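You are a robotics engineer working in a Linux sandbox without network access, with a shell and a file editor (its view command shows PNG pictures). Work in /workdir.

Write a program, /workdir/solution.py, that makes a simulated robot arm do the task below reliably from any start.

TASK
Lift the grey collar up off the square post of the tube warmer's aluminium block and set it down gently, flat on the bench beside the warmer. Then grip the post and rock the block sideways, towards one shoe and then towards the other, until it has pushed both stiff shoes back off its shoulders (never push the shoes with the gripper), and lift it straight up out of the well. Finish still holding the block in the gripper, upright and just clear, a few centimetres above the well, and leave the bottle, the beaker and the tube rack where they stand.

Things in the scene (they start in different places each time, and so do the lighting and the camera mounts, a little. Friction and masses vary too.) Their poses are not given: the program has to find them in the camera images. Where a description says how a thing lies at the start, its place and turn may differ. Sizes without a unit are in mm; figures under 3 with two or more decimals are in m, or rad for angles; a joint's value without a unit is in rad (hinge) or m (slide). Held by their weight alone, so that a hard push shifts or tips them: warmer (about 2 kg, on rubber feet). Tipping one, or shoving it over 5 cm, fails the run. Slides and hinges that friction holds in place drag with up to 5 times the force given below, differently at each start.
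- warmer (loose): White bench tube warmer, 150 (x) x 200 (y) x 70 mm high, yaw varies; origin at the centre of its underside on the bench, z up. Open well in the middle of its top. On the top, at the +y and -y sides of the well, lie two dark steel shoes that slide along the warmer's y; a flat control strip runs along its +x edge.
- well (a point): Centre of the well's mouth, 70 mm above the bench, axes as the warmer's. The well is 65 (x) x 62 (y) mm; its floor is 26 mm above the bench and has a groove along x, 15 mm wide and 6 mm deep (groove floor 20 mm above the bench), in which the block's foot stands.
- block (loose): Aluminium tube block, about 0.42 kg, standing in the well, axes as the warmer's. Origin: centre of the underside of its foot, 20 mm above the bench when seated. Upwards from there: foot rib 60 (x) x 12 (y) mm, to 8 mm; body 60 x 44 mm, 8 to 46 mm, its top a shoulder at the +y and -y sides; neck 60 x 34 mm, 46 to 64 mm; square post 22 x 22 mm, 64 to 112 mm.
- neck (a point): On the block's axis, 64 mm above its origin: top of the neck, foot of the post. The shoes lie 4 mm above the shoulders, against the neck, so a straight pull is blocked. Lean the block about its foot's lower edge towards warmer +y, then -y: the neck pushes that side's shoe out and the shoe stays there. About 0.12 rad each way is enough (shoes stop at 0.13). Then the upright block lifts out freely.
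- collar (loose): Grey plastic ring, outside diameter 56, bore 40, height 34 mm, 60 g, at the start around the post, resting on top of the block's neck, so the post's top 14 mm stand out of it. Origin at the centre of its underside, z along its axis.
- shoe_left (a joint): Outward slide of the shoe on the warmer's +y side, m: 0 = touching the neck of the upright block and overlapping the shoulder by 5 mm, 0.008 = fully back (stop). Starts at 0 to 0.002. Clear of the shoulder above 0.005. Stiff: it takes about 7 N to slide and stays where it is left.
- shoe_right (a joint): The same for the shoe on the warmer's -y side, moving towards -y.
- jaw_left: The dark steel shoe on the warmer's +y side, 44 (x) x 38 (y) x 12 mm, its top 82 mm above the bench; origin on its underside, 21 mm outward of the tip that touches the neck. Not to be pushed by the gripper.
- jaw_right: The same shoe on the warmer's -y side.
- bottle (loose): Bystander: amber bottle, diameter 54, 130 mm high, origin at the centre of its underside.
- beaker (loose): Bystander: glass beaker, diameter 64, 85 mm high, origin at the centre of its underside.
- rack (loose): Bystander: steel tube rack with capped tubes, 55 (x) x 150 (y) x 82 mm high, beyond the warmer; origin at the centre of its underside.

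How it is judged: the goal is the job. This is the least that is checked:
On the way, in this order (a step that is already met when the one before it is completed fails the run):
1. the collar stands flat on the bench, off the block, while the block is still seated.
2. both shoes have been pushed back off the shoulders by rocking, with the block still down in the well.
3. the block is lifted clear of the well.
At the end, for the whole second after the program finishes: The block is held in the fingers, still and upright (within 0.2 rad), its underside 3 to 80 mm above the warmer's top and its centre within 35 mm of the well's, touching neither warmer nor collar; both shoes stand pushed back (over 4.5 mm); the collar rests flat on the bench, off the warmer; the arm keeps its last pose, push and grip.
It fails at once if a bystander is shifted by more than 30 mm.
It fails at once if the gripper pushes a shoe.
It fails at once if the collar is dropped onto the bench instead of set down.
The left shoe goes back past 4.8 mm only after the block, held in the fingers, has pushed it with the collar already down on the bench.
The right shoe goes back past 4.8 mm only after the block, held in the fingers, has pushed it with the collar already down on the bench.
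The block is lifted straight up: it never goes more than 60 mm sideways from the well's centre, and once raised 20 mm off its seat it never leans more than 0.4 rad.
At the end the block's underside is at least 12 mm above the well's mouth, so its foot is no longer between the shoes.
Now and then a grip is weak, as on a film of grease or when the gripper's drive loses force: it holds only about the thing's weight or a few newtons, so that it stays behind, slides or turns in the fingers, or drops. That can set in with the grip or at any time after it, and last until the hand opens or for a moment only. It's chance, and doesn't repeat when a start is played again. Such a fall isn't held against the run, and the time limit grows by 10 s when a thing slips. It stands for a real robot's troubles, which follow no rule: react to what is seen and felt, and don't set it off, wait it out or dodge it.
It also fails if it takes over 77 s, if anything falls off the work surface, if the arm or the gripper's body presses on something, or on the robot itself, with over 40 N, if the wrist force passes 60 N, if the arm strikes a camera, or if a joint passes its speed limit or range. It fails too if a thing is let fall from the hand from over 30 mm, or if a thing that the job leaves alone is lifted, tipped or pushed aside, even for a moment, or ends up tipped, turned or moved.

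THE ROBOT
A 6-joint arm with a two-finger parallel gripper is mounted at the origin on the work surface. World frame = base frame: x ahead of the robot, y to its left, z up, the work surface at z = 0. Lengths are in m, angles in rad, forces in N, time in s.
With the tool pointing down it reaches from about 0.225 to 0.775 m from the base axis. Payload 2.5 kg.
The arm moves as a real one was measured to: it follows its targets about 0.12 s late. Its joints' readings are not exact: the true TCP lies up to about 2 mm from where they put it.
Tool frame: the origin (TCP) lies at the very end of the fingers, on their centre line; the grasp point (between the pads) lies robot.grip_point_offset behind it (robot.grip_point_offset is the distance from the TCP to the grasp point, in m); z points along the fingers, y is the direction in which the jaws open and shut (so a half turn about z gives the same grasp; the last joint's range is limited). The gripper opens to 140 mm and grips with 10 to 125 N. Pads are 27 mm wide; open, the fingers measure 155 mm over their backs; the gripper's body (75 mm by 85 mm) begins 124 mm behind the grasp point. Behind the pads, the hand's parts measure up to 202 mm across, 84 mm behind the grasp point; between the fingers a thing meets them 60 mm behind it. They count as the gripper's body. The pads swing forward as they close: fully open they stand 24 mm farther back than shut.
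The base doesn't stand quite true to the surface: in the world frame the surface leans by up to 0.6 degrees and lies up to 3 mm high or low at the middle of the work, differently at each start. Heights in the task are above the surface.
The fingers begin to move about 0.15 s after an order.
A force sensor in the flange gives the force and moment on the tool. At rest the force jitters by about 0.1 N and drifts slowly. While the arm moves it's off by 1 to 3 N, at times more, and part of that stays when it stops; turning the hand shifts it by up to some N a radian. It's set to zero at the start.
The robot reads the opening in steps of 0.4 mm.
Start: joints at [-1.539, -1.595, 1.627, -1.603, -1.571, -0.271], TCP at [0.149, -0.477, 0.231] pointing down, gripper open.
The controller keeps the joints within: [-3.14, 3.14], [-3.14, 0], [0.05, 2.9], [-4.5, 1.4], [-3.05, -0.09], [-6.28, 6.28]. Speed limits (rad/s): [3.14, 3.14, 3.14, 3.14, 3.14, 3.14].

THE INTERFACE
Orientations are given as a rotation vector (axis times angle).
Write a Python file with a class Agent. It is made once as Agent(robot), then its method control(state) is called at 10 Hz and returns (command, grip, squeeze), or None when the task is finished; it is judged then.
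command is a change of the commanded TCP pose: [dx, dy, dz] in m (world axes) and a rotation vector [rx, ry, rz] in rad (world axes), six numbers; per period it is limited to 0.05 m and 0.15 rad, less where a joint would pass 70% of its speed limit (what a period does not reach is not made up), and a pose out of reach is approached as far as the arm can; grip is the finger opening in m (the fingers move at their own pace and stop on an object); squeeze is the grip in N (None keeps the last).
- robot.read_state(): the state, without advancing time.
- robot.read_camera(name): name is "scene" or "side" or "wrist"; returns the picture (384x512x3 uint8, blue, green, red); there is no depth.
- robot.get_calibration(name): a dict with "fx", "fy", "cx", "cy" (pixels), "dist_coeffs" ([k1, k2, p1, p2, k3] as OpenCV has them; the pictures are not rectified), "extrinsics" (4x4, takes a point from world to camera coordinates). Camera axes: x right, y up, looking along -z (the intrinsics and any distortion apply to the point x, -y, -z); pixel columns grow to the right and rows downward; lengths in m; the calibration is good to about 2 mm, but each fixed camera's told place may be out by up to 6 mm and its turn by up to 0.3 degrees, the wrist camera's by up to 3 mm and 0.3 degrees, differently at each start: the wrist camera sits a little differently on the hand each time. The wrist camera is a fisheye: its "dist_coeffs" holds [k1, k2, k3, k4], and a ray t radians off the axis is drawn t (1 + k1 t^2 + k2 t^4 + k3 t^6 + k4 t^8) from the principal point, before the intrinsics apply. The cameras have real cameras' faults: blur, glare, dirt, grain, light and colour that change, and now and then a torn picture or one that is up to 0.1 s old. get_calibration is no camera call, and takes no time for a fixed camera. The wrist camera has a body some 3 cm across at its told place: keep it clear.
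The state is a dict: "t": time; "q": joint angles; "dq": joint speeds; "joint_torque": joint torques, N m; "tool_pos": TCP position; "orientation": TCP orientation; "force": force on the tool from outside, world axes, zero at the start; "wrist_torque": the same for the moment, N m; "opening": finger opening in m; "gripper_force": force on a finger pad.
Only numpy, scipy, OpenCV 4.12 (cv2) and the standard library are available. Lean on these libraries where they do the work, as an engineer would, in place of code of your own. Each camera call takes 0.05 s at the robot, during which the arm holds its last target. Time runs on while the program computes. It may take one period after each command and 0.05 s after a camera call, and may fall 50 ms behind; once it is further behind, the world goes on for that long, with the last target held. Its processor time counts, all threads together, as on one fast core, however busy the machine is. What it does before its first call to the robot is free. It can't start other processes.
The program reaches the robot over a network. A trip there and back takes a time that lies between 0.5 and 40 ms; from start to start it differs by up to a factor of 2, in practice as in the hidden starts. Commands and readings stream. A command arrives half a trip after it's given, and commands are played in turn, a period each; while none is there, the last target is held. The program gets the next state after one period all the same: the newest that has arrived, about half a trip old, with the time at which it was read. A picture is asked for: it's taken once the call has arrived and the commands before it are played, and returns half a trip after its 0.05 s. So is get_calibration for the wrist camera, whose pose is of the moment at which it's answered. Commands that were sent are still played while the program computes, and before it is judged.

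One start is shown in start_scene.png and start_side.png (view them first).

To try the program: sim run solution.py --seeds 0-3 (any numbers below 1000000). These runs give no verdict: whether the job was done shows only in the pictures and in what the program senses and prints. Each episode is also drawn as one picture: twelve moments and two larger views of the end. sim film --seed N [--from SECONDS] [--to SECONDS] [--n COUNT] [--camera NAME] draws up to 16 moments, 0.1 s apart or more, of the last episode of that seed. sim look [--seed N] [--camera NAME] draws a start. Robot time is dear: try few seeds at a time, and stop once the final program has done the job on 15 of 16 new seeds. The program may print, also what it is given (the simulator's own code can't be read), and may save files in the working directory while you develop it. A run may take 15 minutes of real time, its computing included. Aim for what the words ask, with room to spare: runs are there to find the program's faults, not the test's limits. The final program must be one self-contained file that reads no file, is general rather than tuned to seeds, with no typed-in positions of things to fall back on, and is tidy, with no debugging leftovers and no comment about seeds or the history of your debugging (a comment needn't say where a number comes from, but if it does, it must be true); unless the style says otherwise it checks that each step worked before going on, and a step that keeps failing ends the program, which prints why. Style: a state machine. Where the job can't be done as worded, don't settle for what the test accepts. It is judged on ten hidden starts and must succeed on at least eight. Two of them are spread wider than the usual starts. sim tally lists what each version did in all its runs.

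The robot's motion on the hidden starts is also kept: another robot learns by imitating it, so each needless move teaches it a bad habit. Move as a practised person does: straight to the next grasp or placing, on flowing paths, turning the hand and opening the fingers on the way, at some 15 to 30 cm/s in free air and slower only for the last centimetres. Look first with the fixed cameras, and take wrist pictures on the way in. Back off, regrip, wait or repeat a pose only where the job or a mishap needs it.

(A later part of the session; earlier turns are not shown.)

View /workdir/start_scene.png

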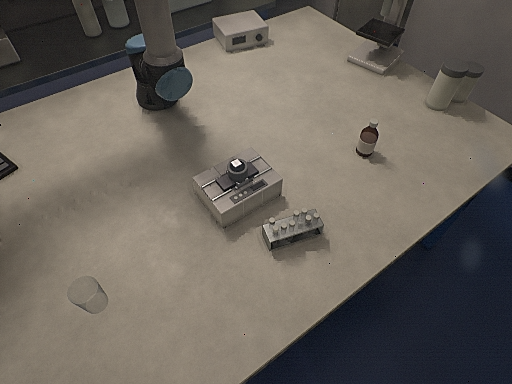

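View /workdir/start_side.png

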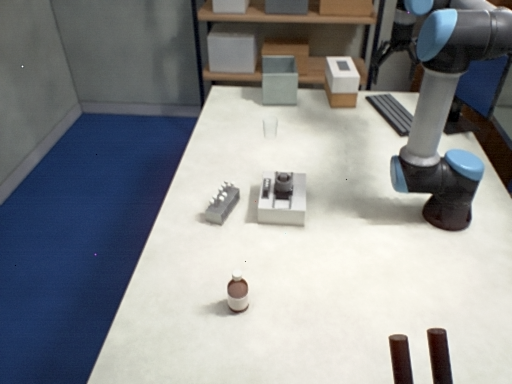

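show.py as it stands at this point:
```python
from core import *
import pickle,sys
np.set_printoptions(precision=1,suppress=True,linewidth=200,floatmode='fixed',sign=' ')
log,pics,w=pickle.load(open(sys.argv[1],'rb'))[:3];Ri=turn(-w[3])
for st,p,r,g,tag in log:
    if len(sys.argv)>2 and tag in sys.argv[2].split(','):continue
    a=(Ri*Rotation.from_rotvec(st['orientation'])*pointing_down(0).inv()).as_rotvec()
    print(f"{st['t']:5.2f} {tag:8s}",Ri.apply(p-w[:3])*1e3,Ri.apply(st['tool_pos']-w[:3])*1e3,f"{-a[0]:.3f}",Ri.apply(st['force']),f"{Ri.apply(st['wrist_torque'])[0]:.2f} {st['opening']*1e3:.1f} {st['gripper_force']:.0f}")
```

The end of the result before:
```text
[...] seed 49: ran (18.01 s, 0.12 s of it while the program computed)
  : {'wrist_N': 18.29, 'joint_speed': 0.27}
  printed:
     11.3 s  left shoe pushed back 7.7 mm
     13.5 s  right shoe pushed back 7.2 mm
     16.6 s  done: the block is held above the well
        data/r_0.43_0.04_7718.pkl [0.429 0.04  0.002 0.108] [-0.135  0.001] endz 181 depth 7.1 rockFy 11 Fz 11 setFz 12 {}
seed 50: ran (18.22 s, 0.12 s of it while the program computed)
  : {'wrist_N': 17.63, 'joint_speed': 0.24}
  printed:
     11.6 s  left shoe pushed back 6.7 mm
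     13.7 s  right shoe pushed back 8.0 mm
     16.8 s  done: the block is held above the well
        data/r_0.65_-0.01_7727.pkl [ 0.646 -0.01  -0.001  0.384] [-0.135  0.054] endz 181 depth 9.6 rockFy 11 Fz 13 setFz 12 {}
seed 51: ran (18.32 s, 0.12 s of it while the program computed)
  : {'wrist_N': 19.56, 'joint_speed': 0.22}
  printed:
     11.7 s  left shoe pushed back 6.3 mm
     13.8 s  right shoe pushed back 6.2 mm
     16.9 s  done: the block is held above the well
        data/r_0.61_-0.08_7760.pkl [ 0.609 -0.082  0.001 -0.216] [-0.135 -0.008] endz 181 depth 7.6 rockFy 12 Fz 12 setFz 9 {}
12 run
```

```bash
cd /workdir; python3 show.py data/r_0.55_0.05*.pkl approach,rock,lift,check_hold | sed -n '8,75p'; python3 show.py data/r_0.59_0.01*.pkl | grep set_; python3 show.py data/r_0.65_-0.08*.pkl | grep -E 'set_|approach_post|lift|check'; ls -t pics | head -3
```

```bash
cd /workdir; sim film --seed 43 --camera side --from 3 --to 17 --n 16
```

```text
 4.36 grip_collar [-0.0  0.6 90.4] [-0.1  0.6 91.5] 0.000 [ 0.8 -0.6  0.0] 0.03 85.0 0
 4.46 grip_collar [-0.0  0.6 90.4] [-0.1  0.6 90.6] 0.000 [ 0.8 -0.3  0.2] 0.03 77.2 0
 4.56 grip_collar [-0.0  0.6 90.4] [  0.1   0.6  90.5] -0.000 [ 0.3 -0.3  4.0] 0.05 55.6 14
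 4.66 carry_collar [-0.0  0.6 93.4] [  0.1   0.6  90.6] -0.000 [ 0.5 -0.7  2.4] 0.02 55.6 14
 4.83 carry_collar [ -0.0   0.6 102.1] [-0.1  0.6 90.8] 0.000 [ 0.3 -0.5 -0.9] 0.02 54.1 12
 4.92 carry_collar [ -0.0   0.6 116.8] [-0.2  0.5 93.5] 0.000 [ 0.0 -0.8 -2.1] 0.03 54.1 8
 5.03 carry_collar [ -0.0   0.6 134.4] [ -0.2   0.6 101.1] 0.000 [ 0.5  0.1 -1.7] 0.01 54.1 8
 5.12 carry_collar [ -0.0   0.6 146.7] [ -0.1   0.6 114.1] 0.000 [ 0.8 -0.6 -2.6] 0.04 54.1 8
 5.22 carry_collar [ -0.9   0.2 153.6] [   0.2    0.6  130.0] 0.000 [ 0.4 -1.0  0.8] 0.03 54.1 8
 5.33 carry_collar [ -8.8  -3.6 158.3] [   0.1    0.6  143.0] -0.000 [ 0.2 -0.5  0.5] 0.02 54.1 8
 5.42 carry_collar [-22.9 -10.5 161.2] [ -1.5  -0.2 151.4] -0.000 [ 0.9  0.8  0.0] 0.07 54.1 8
 5.53 carry_collar [-42.5 -19.9 162.9] [ -8.2  -3.5 156.7] -0.000 [ 1.5  0.2 -1.2] 0.10 54.1 8
 5.62 carry_collar [-64.8 -30.7 163.4] [-20.9  -9.6 160.3] -0.000 [ 2.0  0.1 -0.4] 0.06 54.1 8
 5.72 carry_collar [-86.6 -41.3 160.5] [-38.9 -18.4 162.4] 0.000 [-0.0 -0.2 -0.0] 0.06 54.1 8
 5.83 carry_collar [-104.6  -50.0  150.2] [-59.9 -28.6 163.1] -0.000 [ 0.3  0.2  0.2] 0.04 54.1 8
 5.92 carry_collar [-118.6  -56.7  132.1] [-81.0 -38.8 160.5] -0.000 [-0.8 -0.3  0.4] -0.00 54.1 8
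 6.03 carry_collar [-127.4  -61.0  109.4] [-99.4 -47.7 151.4] -0.000 [-1.0 -0.1  1.6] -0.03 54.1 8
 6.12 carry_collar [-132.3  -63.3   85.5] [-114.0  -54.7  135.2] -0.000 [-0.7 -0.4  0.2] -0.02 54.1 8
 6.22 carry_collar [-134.3  -64.3   65.0] [-124.0  -59.5  114.0] -0.000 [-0.9 -0.7 -0.5] -0.01 54.1 8
 6.33 carry_collar [-134.9  -64.6   50.3] [-130.0  -62.4   91.0] 0.000 [-0.1 -0.2 -0.3] 0.00 54.1 8
 6.42 carry_collar [-135.0  -64.6   41.4] [-133.2  -63.8   70.4] 0.000 [ 0.6 -1.0 -1.1] 0.01 54.1 8
 6.53 set_collar_down [-135.0  -64.6   32.9] [-134.6  -64.4   54.6] 0.000 [ 0.3 -0.8 -0.8] -0.00 54.1 8
 6.69 set_collar_down [-135.0  -64.6   24.2] [-135.0  -64.6   41.5] 0.000 [-0.1 -0.7  1.3] 0.02 54.1 8
 6.79 set_collar_down [-135.0  -64.6   17.1] [-134.9  -64.6   34.4] -0.000 [ 0.5 -1.2  0.5] 0.03 54.1 8
 6.89 set_collar_down [-135.0  -64.6   14.4] [-135.0  -64.6   26.2] -0.000 [-0.1 -1.2 -0.8] 0.02 54.1 8
 6.99 set_collar_down [-135.0  -64.6   13.9] [-135.2  -64.6   19.3] 0.000 [ 0.4 -1.6 -1.0] 0.04 54.1 8
 7.09 set_collar_down [-135.0  -64.6   13.4] [-135.1  -64.6   15.6] 0.000 [ 0.5 -0.8 -0.3] 0.03 54.1 8
 7.19 set_collar_down [-135.0  -64.6   12.9] [-135.1  -64.6   14.2] 0.000 [ 0.4 -1.4 -0.1] 0.03 54.1 8
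 7.29 set_collar_down [-135.0  -64.6   12.4] [-135.1  -64.6   13.5] -0.000 [ 0.0 -0.4 -0.1] 0.02 54.1 8
 7.39 set_collar_down [-135.0  -64.6   11.9] [-135.0  -64.6   13.0] 0.000 [ 0.2 -0.2 -0.2] 0.02 54.1 8
 7.49 set_collar_down [-135.0  -64.6   11.4] [-135.0  -64.6   12.5] -0.000 [ 0.4 -0.2 -0.2] 0.01 54.1 8
 7.59 set_collar_down [-135.0  -64.6   10.9] [-135.1  -64.6   12.0] 0.000 [ 0.1  0.0 -0.2] 0.01 54.1 8
 7.69 set_collar_down [-135.0  -64.6   10.4] [-135.0  -64.6   11.5] -0.000 [ 0.3 -0.2 -0.1] 0.01 54.1 8
 7.79 set_collar_down [-135.0  -64.6    9.9] [-135.0  -64.6   11.0] 0.000 [ 0.4 -0.2  0.2] 0.01 54.1 8
 7.89 set_collar_down [-135.0  -64.6    9.4] [-135.0  -64.6   10.5] 0.000 [-0.1  0.1  0.0] -0.00 54.1 8
 7.99 set_collar_down [-135.0  -64.6    8.9] [-135.0  -64.6   10.0] 0.000 [ 0.2  0.2  0.1] -0.00 54.1 8
 8.09 set_collar_down [-135.0  -64.6    8.4] [-135.1  -64.6    9.5] -0.000 [-0.0  0.2  0.1] -0.00 54.1 8
 8.19 set_collar_down [-135.0  -64.6    7.9] [-135.0  -64.6    9.0] -0.000 [-0.3 -0.1 -0.1] 0.00 54.1 8
 8.29 set_collar_down [-135.0  -64.6    7.4] [-135.0  -64.6    8.5] -0.000 [ 0.0 -0.2 -0.1] 0.01 54.1 8
 8.39 set_collar_down [-135.0  -64.6    6.9] [-135.0  -64.6    8.0] 0.000 [-0.2 -0.2 -0.1] 0.01 54.1 8
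 8.49 set_collar_down [-135.0  -64.6    6.4] [-135.0  -64.6    7.5] 0.000 [ 0.0 -0.0 -0.7] 0.01 54.1 8
 8.59 set_collar_down [-135.0  -64.6    5.9] [-135.0  -64.6    7.0] -0.000 [-0.3 -0.5  1.0] 0.02 54.1 8
 8.69 set_collar_down [-135.0  -64.6    5.4] [-134.9  -64.6    6.6] -0.000 [-0.2 -0.4  0.5] 0.02 54.5 8
 8.79 set_collar_down [-135.0  -64.6    4.9] [-134.9  -64.6    6.1] -0.000 [-0.0  0.1  0.9] 0.01 54.5 8
 8.89 set_collar_down [-135.0  -64.6    4.4] [-134.9  -64.6    5.6] -0.000 [-0.1  0.1  0.8] 0.01 54.5 8
 8.99 set_collar_down [-135.0  -64.6    3.9] [-134.9  -64.6    5.1] -0.000 [-0.2 -0.1  1.1] 0.00 54.5 8
 9.09 set_collar_down [-135.0  -64.6    3.4] [-134.9  -64.6    4.6] -0.000 [-0.1 -0.5  0.7] 0.00 54.5 8
 9.19 set_collar_down [-135.0  -64.6    2.9] [-134.9  -64.6    4.1] 0.000 [-0.2 -0.1  1.1] -0.01 54.5 8
 9.29 set_collar_down [-135.0  -64.6    2.4] [-134.9  -64.6    3.6] 0.000 [-0.4 -0.6  1.1] -0.00 54.5 8
 9.39 set_collar_down [-135.0  -64.6    2.4] [-134.9  -64.6    3.1] -0.000 [-0.2 -0.5  1.2] -0.01 54.5 8
 9.49 set_collar_down [-135.0  -64.6    2.4] [-134.9  -64.6    2.7] 0.000 [-0.2 -0.8  4.8] -0.08 54.1 14
 9.59 set_collar_down [-135.0  -64.6    2.4] [-134.9  -64.6    2.6] -0.000 [-0.4 -0.3  0.3] 0.03 61.9 0
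 9.69 approach_post [-135.0  -64.6    5.3] [-135.0  -64.6    2.4] 0.000 [-0.2 -0.5  0.4] 0.03 75.0 0
 9.86 approach_post [-135.0  -64.6   13.8] [-135.1  -64.6    2.7] 0.000 [ 0.3 -0.5 -0.0] 0.02 75.0 0
 9.96 approach_post [-135.0  -64.6   28.0] [-135.2  -64.7    5.5] 0.000 [ 0.0 -0.2 -0.8] 0.02 75.0 0
10.06 approach_post [-135.0  -64.6   47.9] [-135.2  -64.7   12.9] 0.000 [-0.1 -0.8 -0.4] 0.02 75.0 0
10.16 approach_post [-135.0  -64.6   70.0] [-135.1  -64.6   25.8] 0.000 [ 0.3 -0.3 -1.2] 0.01 75.0 0
10.26 approach_post [-133.0  -62.9   92.6] [-134.8  -64.6   44.0] 0.000 [ 0.5 -0.4 -0.2] 0.02 75.0 0
10.36 approach_post [-126.5  -57.3  109.9] [-134.4  -64.3   65.1] 0.000 [ 0.0 -1.0 -0.3] 0.01 75.0 0
10.46 approach_post [-116.0  -48.2  120.4] [-132.2  -62.6   86.8] -0.000 [-0.4 -0.3  0.1] -0.02 67.1 0
10.56 approach_post [-100.4  -34.8  124.9] [-126.6  -57.8  104.8] -0.000 [-0.9 -0.8  0.8] -0.03 48.1 0
10.66 approach_post [-81.4 -20.6 123.7] [-116.9  -49.5  117.0] -0.000 [-1.1 -0.9  0.9] -0.04 48.1 0
10.76 approach_post [-60.5 -10.3 118.9] [-102.6  -37.6  123.2] -0.000 [-0.9 -0.3  0.7] -0.01 48.1 0
10.86 approach_post [-39.2  -3.9 111.5] [-84.8 -24.4 123.6] -0.000 [-0.4 -0.1  0.5] 0.07 48.1 0
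10.96 approach_post [-21.9  -1.2 104.0] [-64.8 -13.5 119.9] -0.000 [ 0.3 -0.1  0.6] 0.11 48.1 0
11.06 approach_post [-9.7 -0.2 98.0] [-44.4  -6.2 113.4] -0.000 [ 0.4 -1.0  0.1] 0.11 48.1 0
11.16 approach_post [-2.4 -0.0 94.3] [-26.7  -2.4 106.0] 0.000 [ 0.9 -0.3 -0.5] 0.06 48.1 0
11.26 approach_post [  0.0   0.0  93.0] [-13.5  -0.8  99.7] 0.000 [ 0.7  0.1 -0.5] 0.04 48.1 0
 6.43 set_collar_down [-135.0  -43.2   35.8] [-134.6  -43.1   57.3] 0.000 [ 0.8  1.2 -2.4] 0.07 54.1 11
 6.59 set_collar_down [-135.0  -43.2   27.2] [-135.0  -43.2   44.5] 0.000 [ 1.7  1.2 -0.7] 0.06 54.1 11
 6.69 set_collar_down [-135.0  -43.2   20.0] [-134.9  -43.2   37.4] 0.000 [ 1.5  2.2  0.1] 0.06 54.1 11
 6.79 set_collar_down [-135.0  -43.2   17.4] [-135.0  -43.2   29.2] 0.000 [ 0.9  1.3 -1.4] 0.09 54.1 11
 6.89 set_collar_down [-135.0  -43.2   16.9] [-135.1  -43.2   22.2] 0.000 [ 0.6  1.2 -1.2] 0.08 54.1 11
 6.99 set_collar_down [-135.0  -43.2   16.4] [-135.1  -43.2   18.5] 0.000 [ 1.7  1.6 -0.3] 0.06 54.1 11
 7.09 set_collar_down [-135.0  -43.2   15.9] [-135.1  -43.2   17.1] 0.000 [ 1.5  1.5 -0.2] 0.07 54.1 11
 7.19 set_collar_down [-135.0  -43.2   15.4] [-135.1  -43.2   16.5] 0.000 [ 1.4  1.3 -0.2] 0.06 54.1 11
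 7.29 set_collar_down [-135.0  -43.2   14.9] [-135.0  -43.2   15.9] 0.000 [ 1.4  1.6 -0.1] 0.07 54.1 11
 7.39 set_collar_down [-135.0  -43.2   14.4] [-135.0  -43.2   15.4] 0.000 [ 1.1  1.2  0.3] 0.06 54.1 11
 7.49 set_collar_down [-135.0  -43.2   13.9] [-135.0  -43.2   14.9] 0.000 [ 1.0  1.6 -0.5] 0.07 54.1 11
 7.59 set_collar_down [-135.0  -43.2   13.4] [-135.1  -43.2   14.4] 0.000 [ 1.2  2.0 -0.0] 0.08 54.1 11
 7.69 set_collar_down [-135.0  -43.2   12.9] [-135.0  -43.2   13.9] 0.000 [ 1.5  1.6 -0.0] 0.06 54.1 11
 7.79 set_collar_down [-135.0  -43.2   12.4] [-135.0  -43.2   13.4] 0.000 [ 1.6  1.7 -0.4] 0.08 54.1 11
 7.89 set_collar_down [-135.0  -43.2   11.9] [-135.1  -43.2   12.9] -0.000 [ 1.6  1.4 -0.7] 0.08 54.1 11
 7.99 set_collar_down [-135.0  -43.2   11.4] [-135.1  -43.2   12.4] 0.000 [ 1.7  1.7 -0.6] 0.07 54.1 11
 8.09 set_collar_down [-135.0  -43.2   10.9] [-135.0  -43.2   11.9] 0.000 [ 1.8  1.0 -0.5] 0.07 54.1 11
 8.19 set_collar_down [-135.0  -43.2   10.4] [-135.0  -43.2   11.4] 0.000 [ 1.1  1.2 -0.4] 0.05 54.1 11
 8.29 set_collar_down [-135.0  -43.2    9.9] [-135.0  -43.2   10.9] 0.000 [ 1.4  1.3 -0.5] 0.06 54.1 11
 8.39 set_collar_down [-135.0  -43.2    9.4] [-135.0  -43.2   10.4] 0.000 [ 1.0  1.2 -0.5] 0.06 54.1 11
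 8.49 set_collar_down [-135.0  -43.2    8.9] [-135.0  -43.2    9.9] 0.000 [ 1.4  1.4 -0.5] 0.07 54.1 11
 8.59 set_collar_down [-135.0  -43.2    8.4] [-135.1  -43.2    9.4] 0.000 [ 1.7  1.6 -0.6] 0.07 54.1 11
 8.69 set_collar_down [-135.0  -43.2    7.9] [-135.0  -43.2    9.0] 0.000 [ 1.3  1.1  1.2] 0.05 54.1 11
 8.79 set_collar_down [-135.0  -43.2    7.4] [-134.9  -43.2    8.5] -0.000 [ 1.4  1.2  0.9] 0.04 54.1 11
 8.89 set_collar_down [-135.0  -43.2    6.9] [-134.9  -43.2    8.1] 0.000 [ 1.6  1.1  0.8] 0.04 54.1 11
 8.99 set_collar_down [-135.0  -43.2    6.4] [-134.9  -43.2    7.6] 0.000 [ 1.2  1.3  0.7] 0.05 54.1 11
 9.09 set_collar_down [-135.0  -43.2    5.9] [-134.9  -43.2    7.0] -0.000 [ 1.7  1.3  0.7] 0.05 54.1 11
 9.19 set_collar_down [-135.0  -43.2    5.4] [-134.9  -43.2    6.5] 0.000 [ 1.7  1.3  0.9] 0.05 54.1 11
 9.29 set_collar_down [-135.0  -43.2    5.4] [-134.9  -43.2    6.0] 0.000 [ 1.6  1.4  0.8] 0.05 54.1 11
 9.39 set_collar_down [-135.0  -43.2    5.4] [-134.9  -43.2    5.6] 0.000 [ 1.5  1.8  0.8] 0.06 54.1 11
 9.49 set_collar_down [-135.0  -43.2    5.4] [-135.0  -43.2    5.4] 0.000 [ 1.6  1.5 -0.3] 0.09 61.9 0
 6.43 set_collar_down [-135.0   43.7   36.4] [-134.6   43.6   58.4] -0.000 [-1.1  0.6 -1.6] -0.01 56.3 13
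 6.60 set_collar_down [-135.0   43.7   28.3] [-135.1   43.8   44.9] -0.000 [ 0.1  1.7  0.2] -0.03 56.3 13
 6.70 set_collar_down [-135.0   43.7   20.2] [-134.9   43.7   38.5] 0.000 [-0.2  1.4  0.3] -0.02 56.3 13
 6.80 set_collar_down [-135.0   43.7   13.8] [-135.0   43.7   30.7] -0.000 [-0.2  1.8 -0.7] -0.02 56.3 13
 6.90 set_collar_down [-135.0   43.7   11.4] [-135.1   43.8   22.7] -0.000 [ 0.0  1.4 -1.7] -0.03 56.3 13
 7.00 set_collar_down [-135.0   43.7   10.9] [-135.1   43.8   16.2] -0.000 [-0.8  1.8 -1.4] -0.02 56.3 13
 7.10 set_collar_down [-135.0   43.7   10.4] [-135.2   43.8   12.6] -0.000 [-0.2  1.9 -0.6] -0.03 56.3 13
 7.20 set_collar_down [-135.0   43.7    9.9] [-135.1   43.8   11.2] -0.000 [-0.1  1.9 -0.4] -0.03 56.3 13
 7.30 set_collar_down [-135.0   43.7    9.4] [-135.1   43.8   10.6] -0.000 [-0.1  2.3 -0.3] -0.03 56.3 13
 7.40 set_collar_down [-135.0   43.7    8.9] [-135.1   43.8   10.0] -0.000 [-0.4  1.7 -0.2] -0.02 56.3 13
 7.50 set_collar_down [-135.0   43.7    8.4] [-135.1   43.8    9.5] -0.000 [ 0.1  1.9  0.0] -0.03 56.3 13
 7.60 set_collar_down [-135.0   43.7    7.9] [-135.1   43.8    9.0] -0.000 [ 0.0  2.0 -0.1] -0.03 56.3 13
 7.70 set_collar_down [-135.0   43.7    8.8] [-134.8   43.6    8.8] 0.000 [-1.9  2.4  7.8] 0.24 56.3 14
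 7.80 set_collar_down [-135.0   43.7    8.8] [-134.6   43.5    8.8] 0.001 [-1.8  2.7 10.0] 0.34 56.3 14
 7.90 set_collar_down [-135.0   43.7    8.8] [-134.8   43.6    8.9] 0.000 [ 0.8  1.7  1.5] -0.10 56.3 13
 8.00 set_collar_down [-135.0   43.7    8.8] [-134.9   43.7    8.9] 0.000 [ 0.0  1.9  0.4] -0.02 61.9 0
 8.10 approach_post [-135.0   43.7   11.4] [-135.0   43.8    8.8] -0.000 [ 0.2  2.0  0.2] -0.03 75.0 0
 8.26 approach_post [-135.0   43.7   19.0] [-135.1   43.8    9.0] -0.000 [ 0.1  2.1 -0.4] -0.03 75.0 0
 8.36 approach_post [-135.0   43.7   31.7] [-135.2   43.8   11.2] -0.000 [-0.1  1.5 -0.9] -0.02 75.0 0
 8.46 approach_post [-135.0   43.7   49.5] [-135.2   43.8   17.4] -0.000 [-0.4  1.5 -1.2] -0.03 75.0 0
 8.56 approach_post [-135.0   43.7   70.0] [-135.1   43.8   28.6] -0.000 [-0.3  1.1 -1.2] -0.01 75.0 0
 8.66 approach_post [-133.2   42.7   91.4] [-135.0   43.7   44.6] -0.000 [-0.4  1.7 -0.8] -0.03 75.0 0
 8.76 approach_post [-126.8   39.0  109.4] [-134.7   43.6   63.9] -0.000 [ 0.3  1.5 -0.3] -0.02 75.0 0
 8.86 approach_post [-116.3   32.8  120.2] [-132.9   42.5   84.5] 0.000 [-0.7  2.1 -0.8] 0.02 69.0 0
 8.96 approach_post [-100.9   23.9  124.9] [-127.6   39.5  103.0] 0.000 [-1.9  2.4 -0.4] 0.02 48.5 0
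 9.06 approach_post [-80.6  13.6 123.6] [-118.3   34.0  116.0] 0.001 [-1.3  1.5  0.1] 0.03 48.1 0
 9.16 approach_post [-58.9   6.6 118.4] [-104.4   26.1  122.7] 0.001 [-1.7  2.1  0.5] -0.00 48.1 0
 9.26 approach_post [-37.8   2.5 110.9] [-86.0  16.7 123.6] 0.001 [-0.2  1.8 -0.3] -0.07 48.1 0
 9.36 approach_post [-21.1   0.7 103.6] [-65.3   9.0 119.9] 0.000 [-0.0  1.2  0.4] -0.10 48.1 0
 9.46 approach_post [-9.3  0.1 97.8] [-44.7   4.0 113.4] 0.000 [-0.9  1.6 -0.8] -0.09 48.1 0
 9.56 approach_post [-2.3  0.0 94.2] [-27.1   1.4 106.1] -0.000 [-0.4  1.7  0.2] -0.06 48.1 0
 9.66 approach_post [  0.0   0.0  93.0] [-14.0   0.4  99.9] -0.000 [ 0.2  1.7 -0.3] -0.04 48.1 0
15.05 lift     [  0.0   0.0  93.0] [ 0.9 -0.4 93.1] -0.000 [  0.0   1.4  13.0] 0.07 19.0 100
15.15 lift     [  0.0   0.0  94.7] [ 0.8 -0.3 93.2] 0.001 [  0.8   1.1  10.5] -0.02 19.0 100
15.25 lift     [  0.0   0.0  96.3] [ 0.4 -0.2 93.4] 0.001 [ 0.5  1.1  0.7] -0.13 19.0 99
15.35 lift     [ 0.0 -0.0 98.0] [-0.2  0.1 93.9] -0.000 [-0.2  1.2 -4.1] -0.01 19.0 98
15.45 lift     [  0.0   0.0  99.7] [-0.2  0.1 95.4] -0.000 [-0.2  1.1 -4.0] -0.03 19.0 98
15.55 lift     [   0.0    0.0  103.9] [-0.2  0.1 97.1] -0.000 [-0.3  1.3 -3.1] -0.02 19.0 98
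15.65 lift     [   0.0    0.0  113.5] [-0.3  0.1 99.0] -0.000 [-0.4  1.6 -4.3] -0.04 19.0 98
15.75 lift     [   0.0    0.0  124.8] [ -0.4   0.2 102.8] -0.001 [-0.5  1.7 -5.4] -0.04 19.0 98
15.85 lift     [ -0.0   0.0 136.2] [ -0.3   0.1 110.6] -0.001 [-1.1  1.4 -4.7] -0.04 19.0 98
15.95 lift     [   0.0    0.0  147.6] [ -0.2   0.1 121.1] -0.001 [-0.6  1.9 -4.9] -0.04 19.0 98
16.05 lift     [   0.0    0.0  158.9] [ -0.2   0.1 132.3] -0.000 [ 0.4  1.4 -4.3] -0.03 19.0 98
16.15 lift     [   0.0    0.0  170.2] [ -0.2   0.1 143.6] -0.000 [-0.3  1.7 -4.8] -0.03 19.0 98
16.25 lift     [   0.0    0.0  178.3] [ -0.1   0.0 155.0] -0.000 [-0.5  2.1 -4.7] -0.06 19.0 98
16.35 lift     [   0.0    0.0  181.0] [ -0.1   0.0 166.1] -0.000 [-0.4  1.0 -3.1] -0.02 19.0 98
16.45 check_hold [   0.0    0.0  181.0] [ -0.0   0.0 174.8] -0.000 [-0.6  1.6 -2.5] -0.05 19.0 98
16.55 check_hold [   0.0    0.0  181.0] [ -0.0   0.0 179.2] -0.000 [-0.3  1.6 -3.8] -0.04 19.0 98
16.65 check_hold [   0.0    0.0  181.0] [ -0.1   0.1 180.4] -0.000 [-0.3  1.7 -3.9] -0.04 19.0 98
16.81 check_hold [   0.0    0.0  181.0] [ -0.2   0.1 180.6] -0.000 [-0.7  1.6 -4.0] -0.04 19.0 98
film_65_51.png
film_65_50.png
film_65_49.png
```

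```text
picture: /workdir/pics/part_0_43.png
```

View /workdir/pics/part_0_43.png

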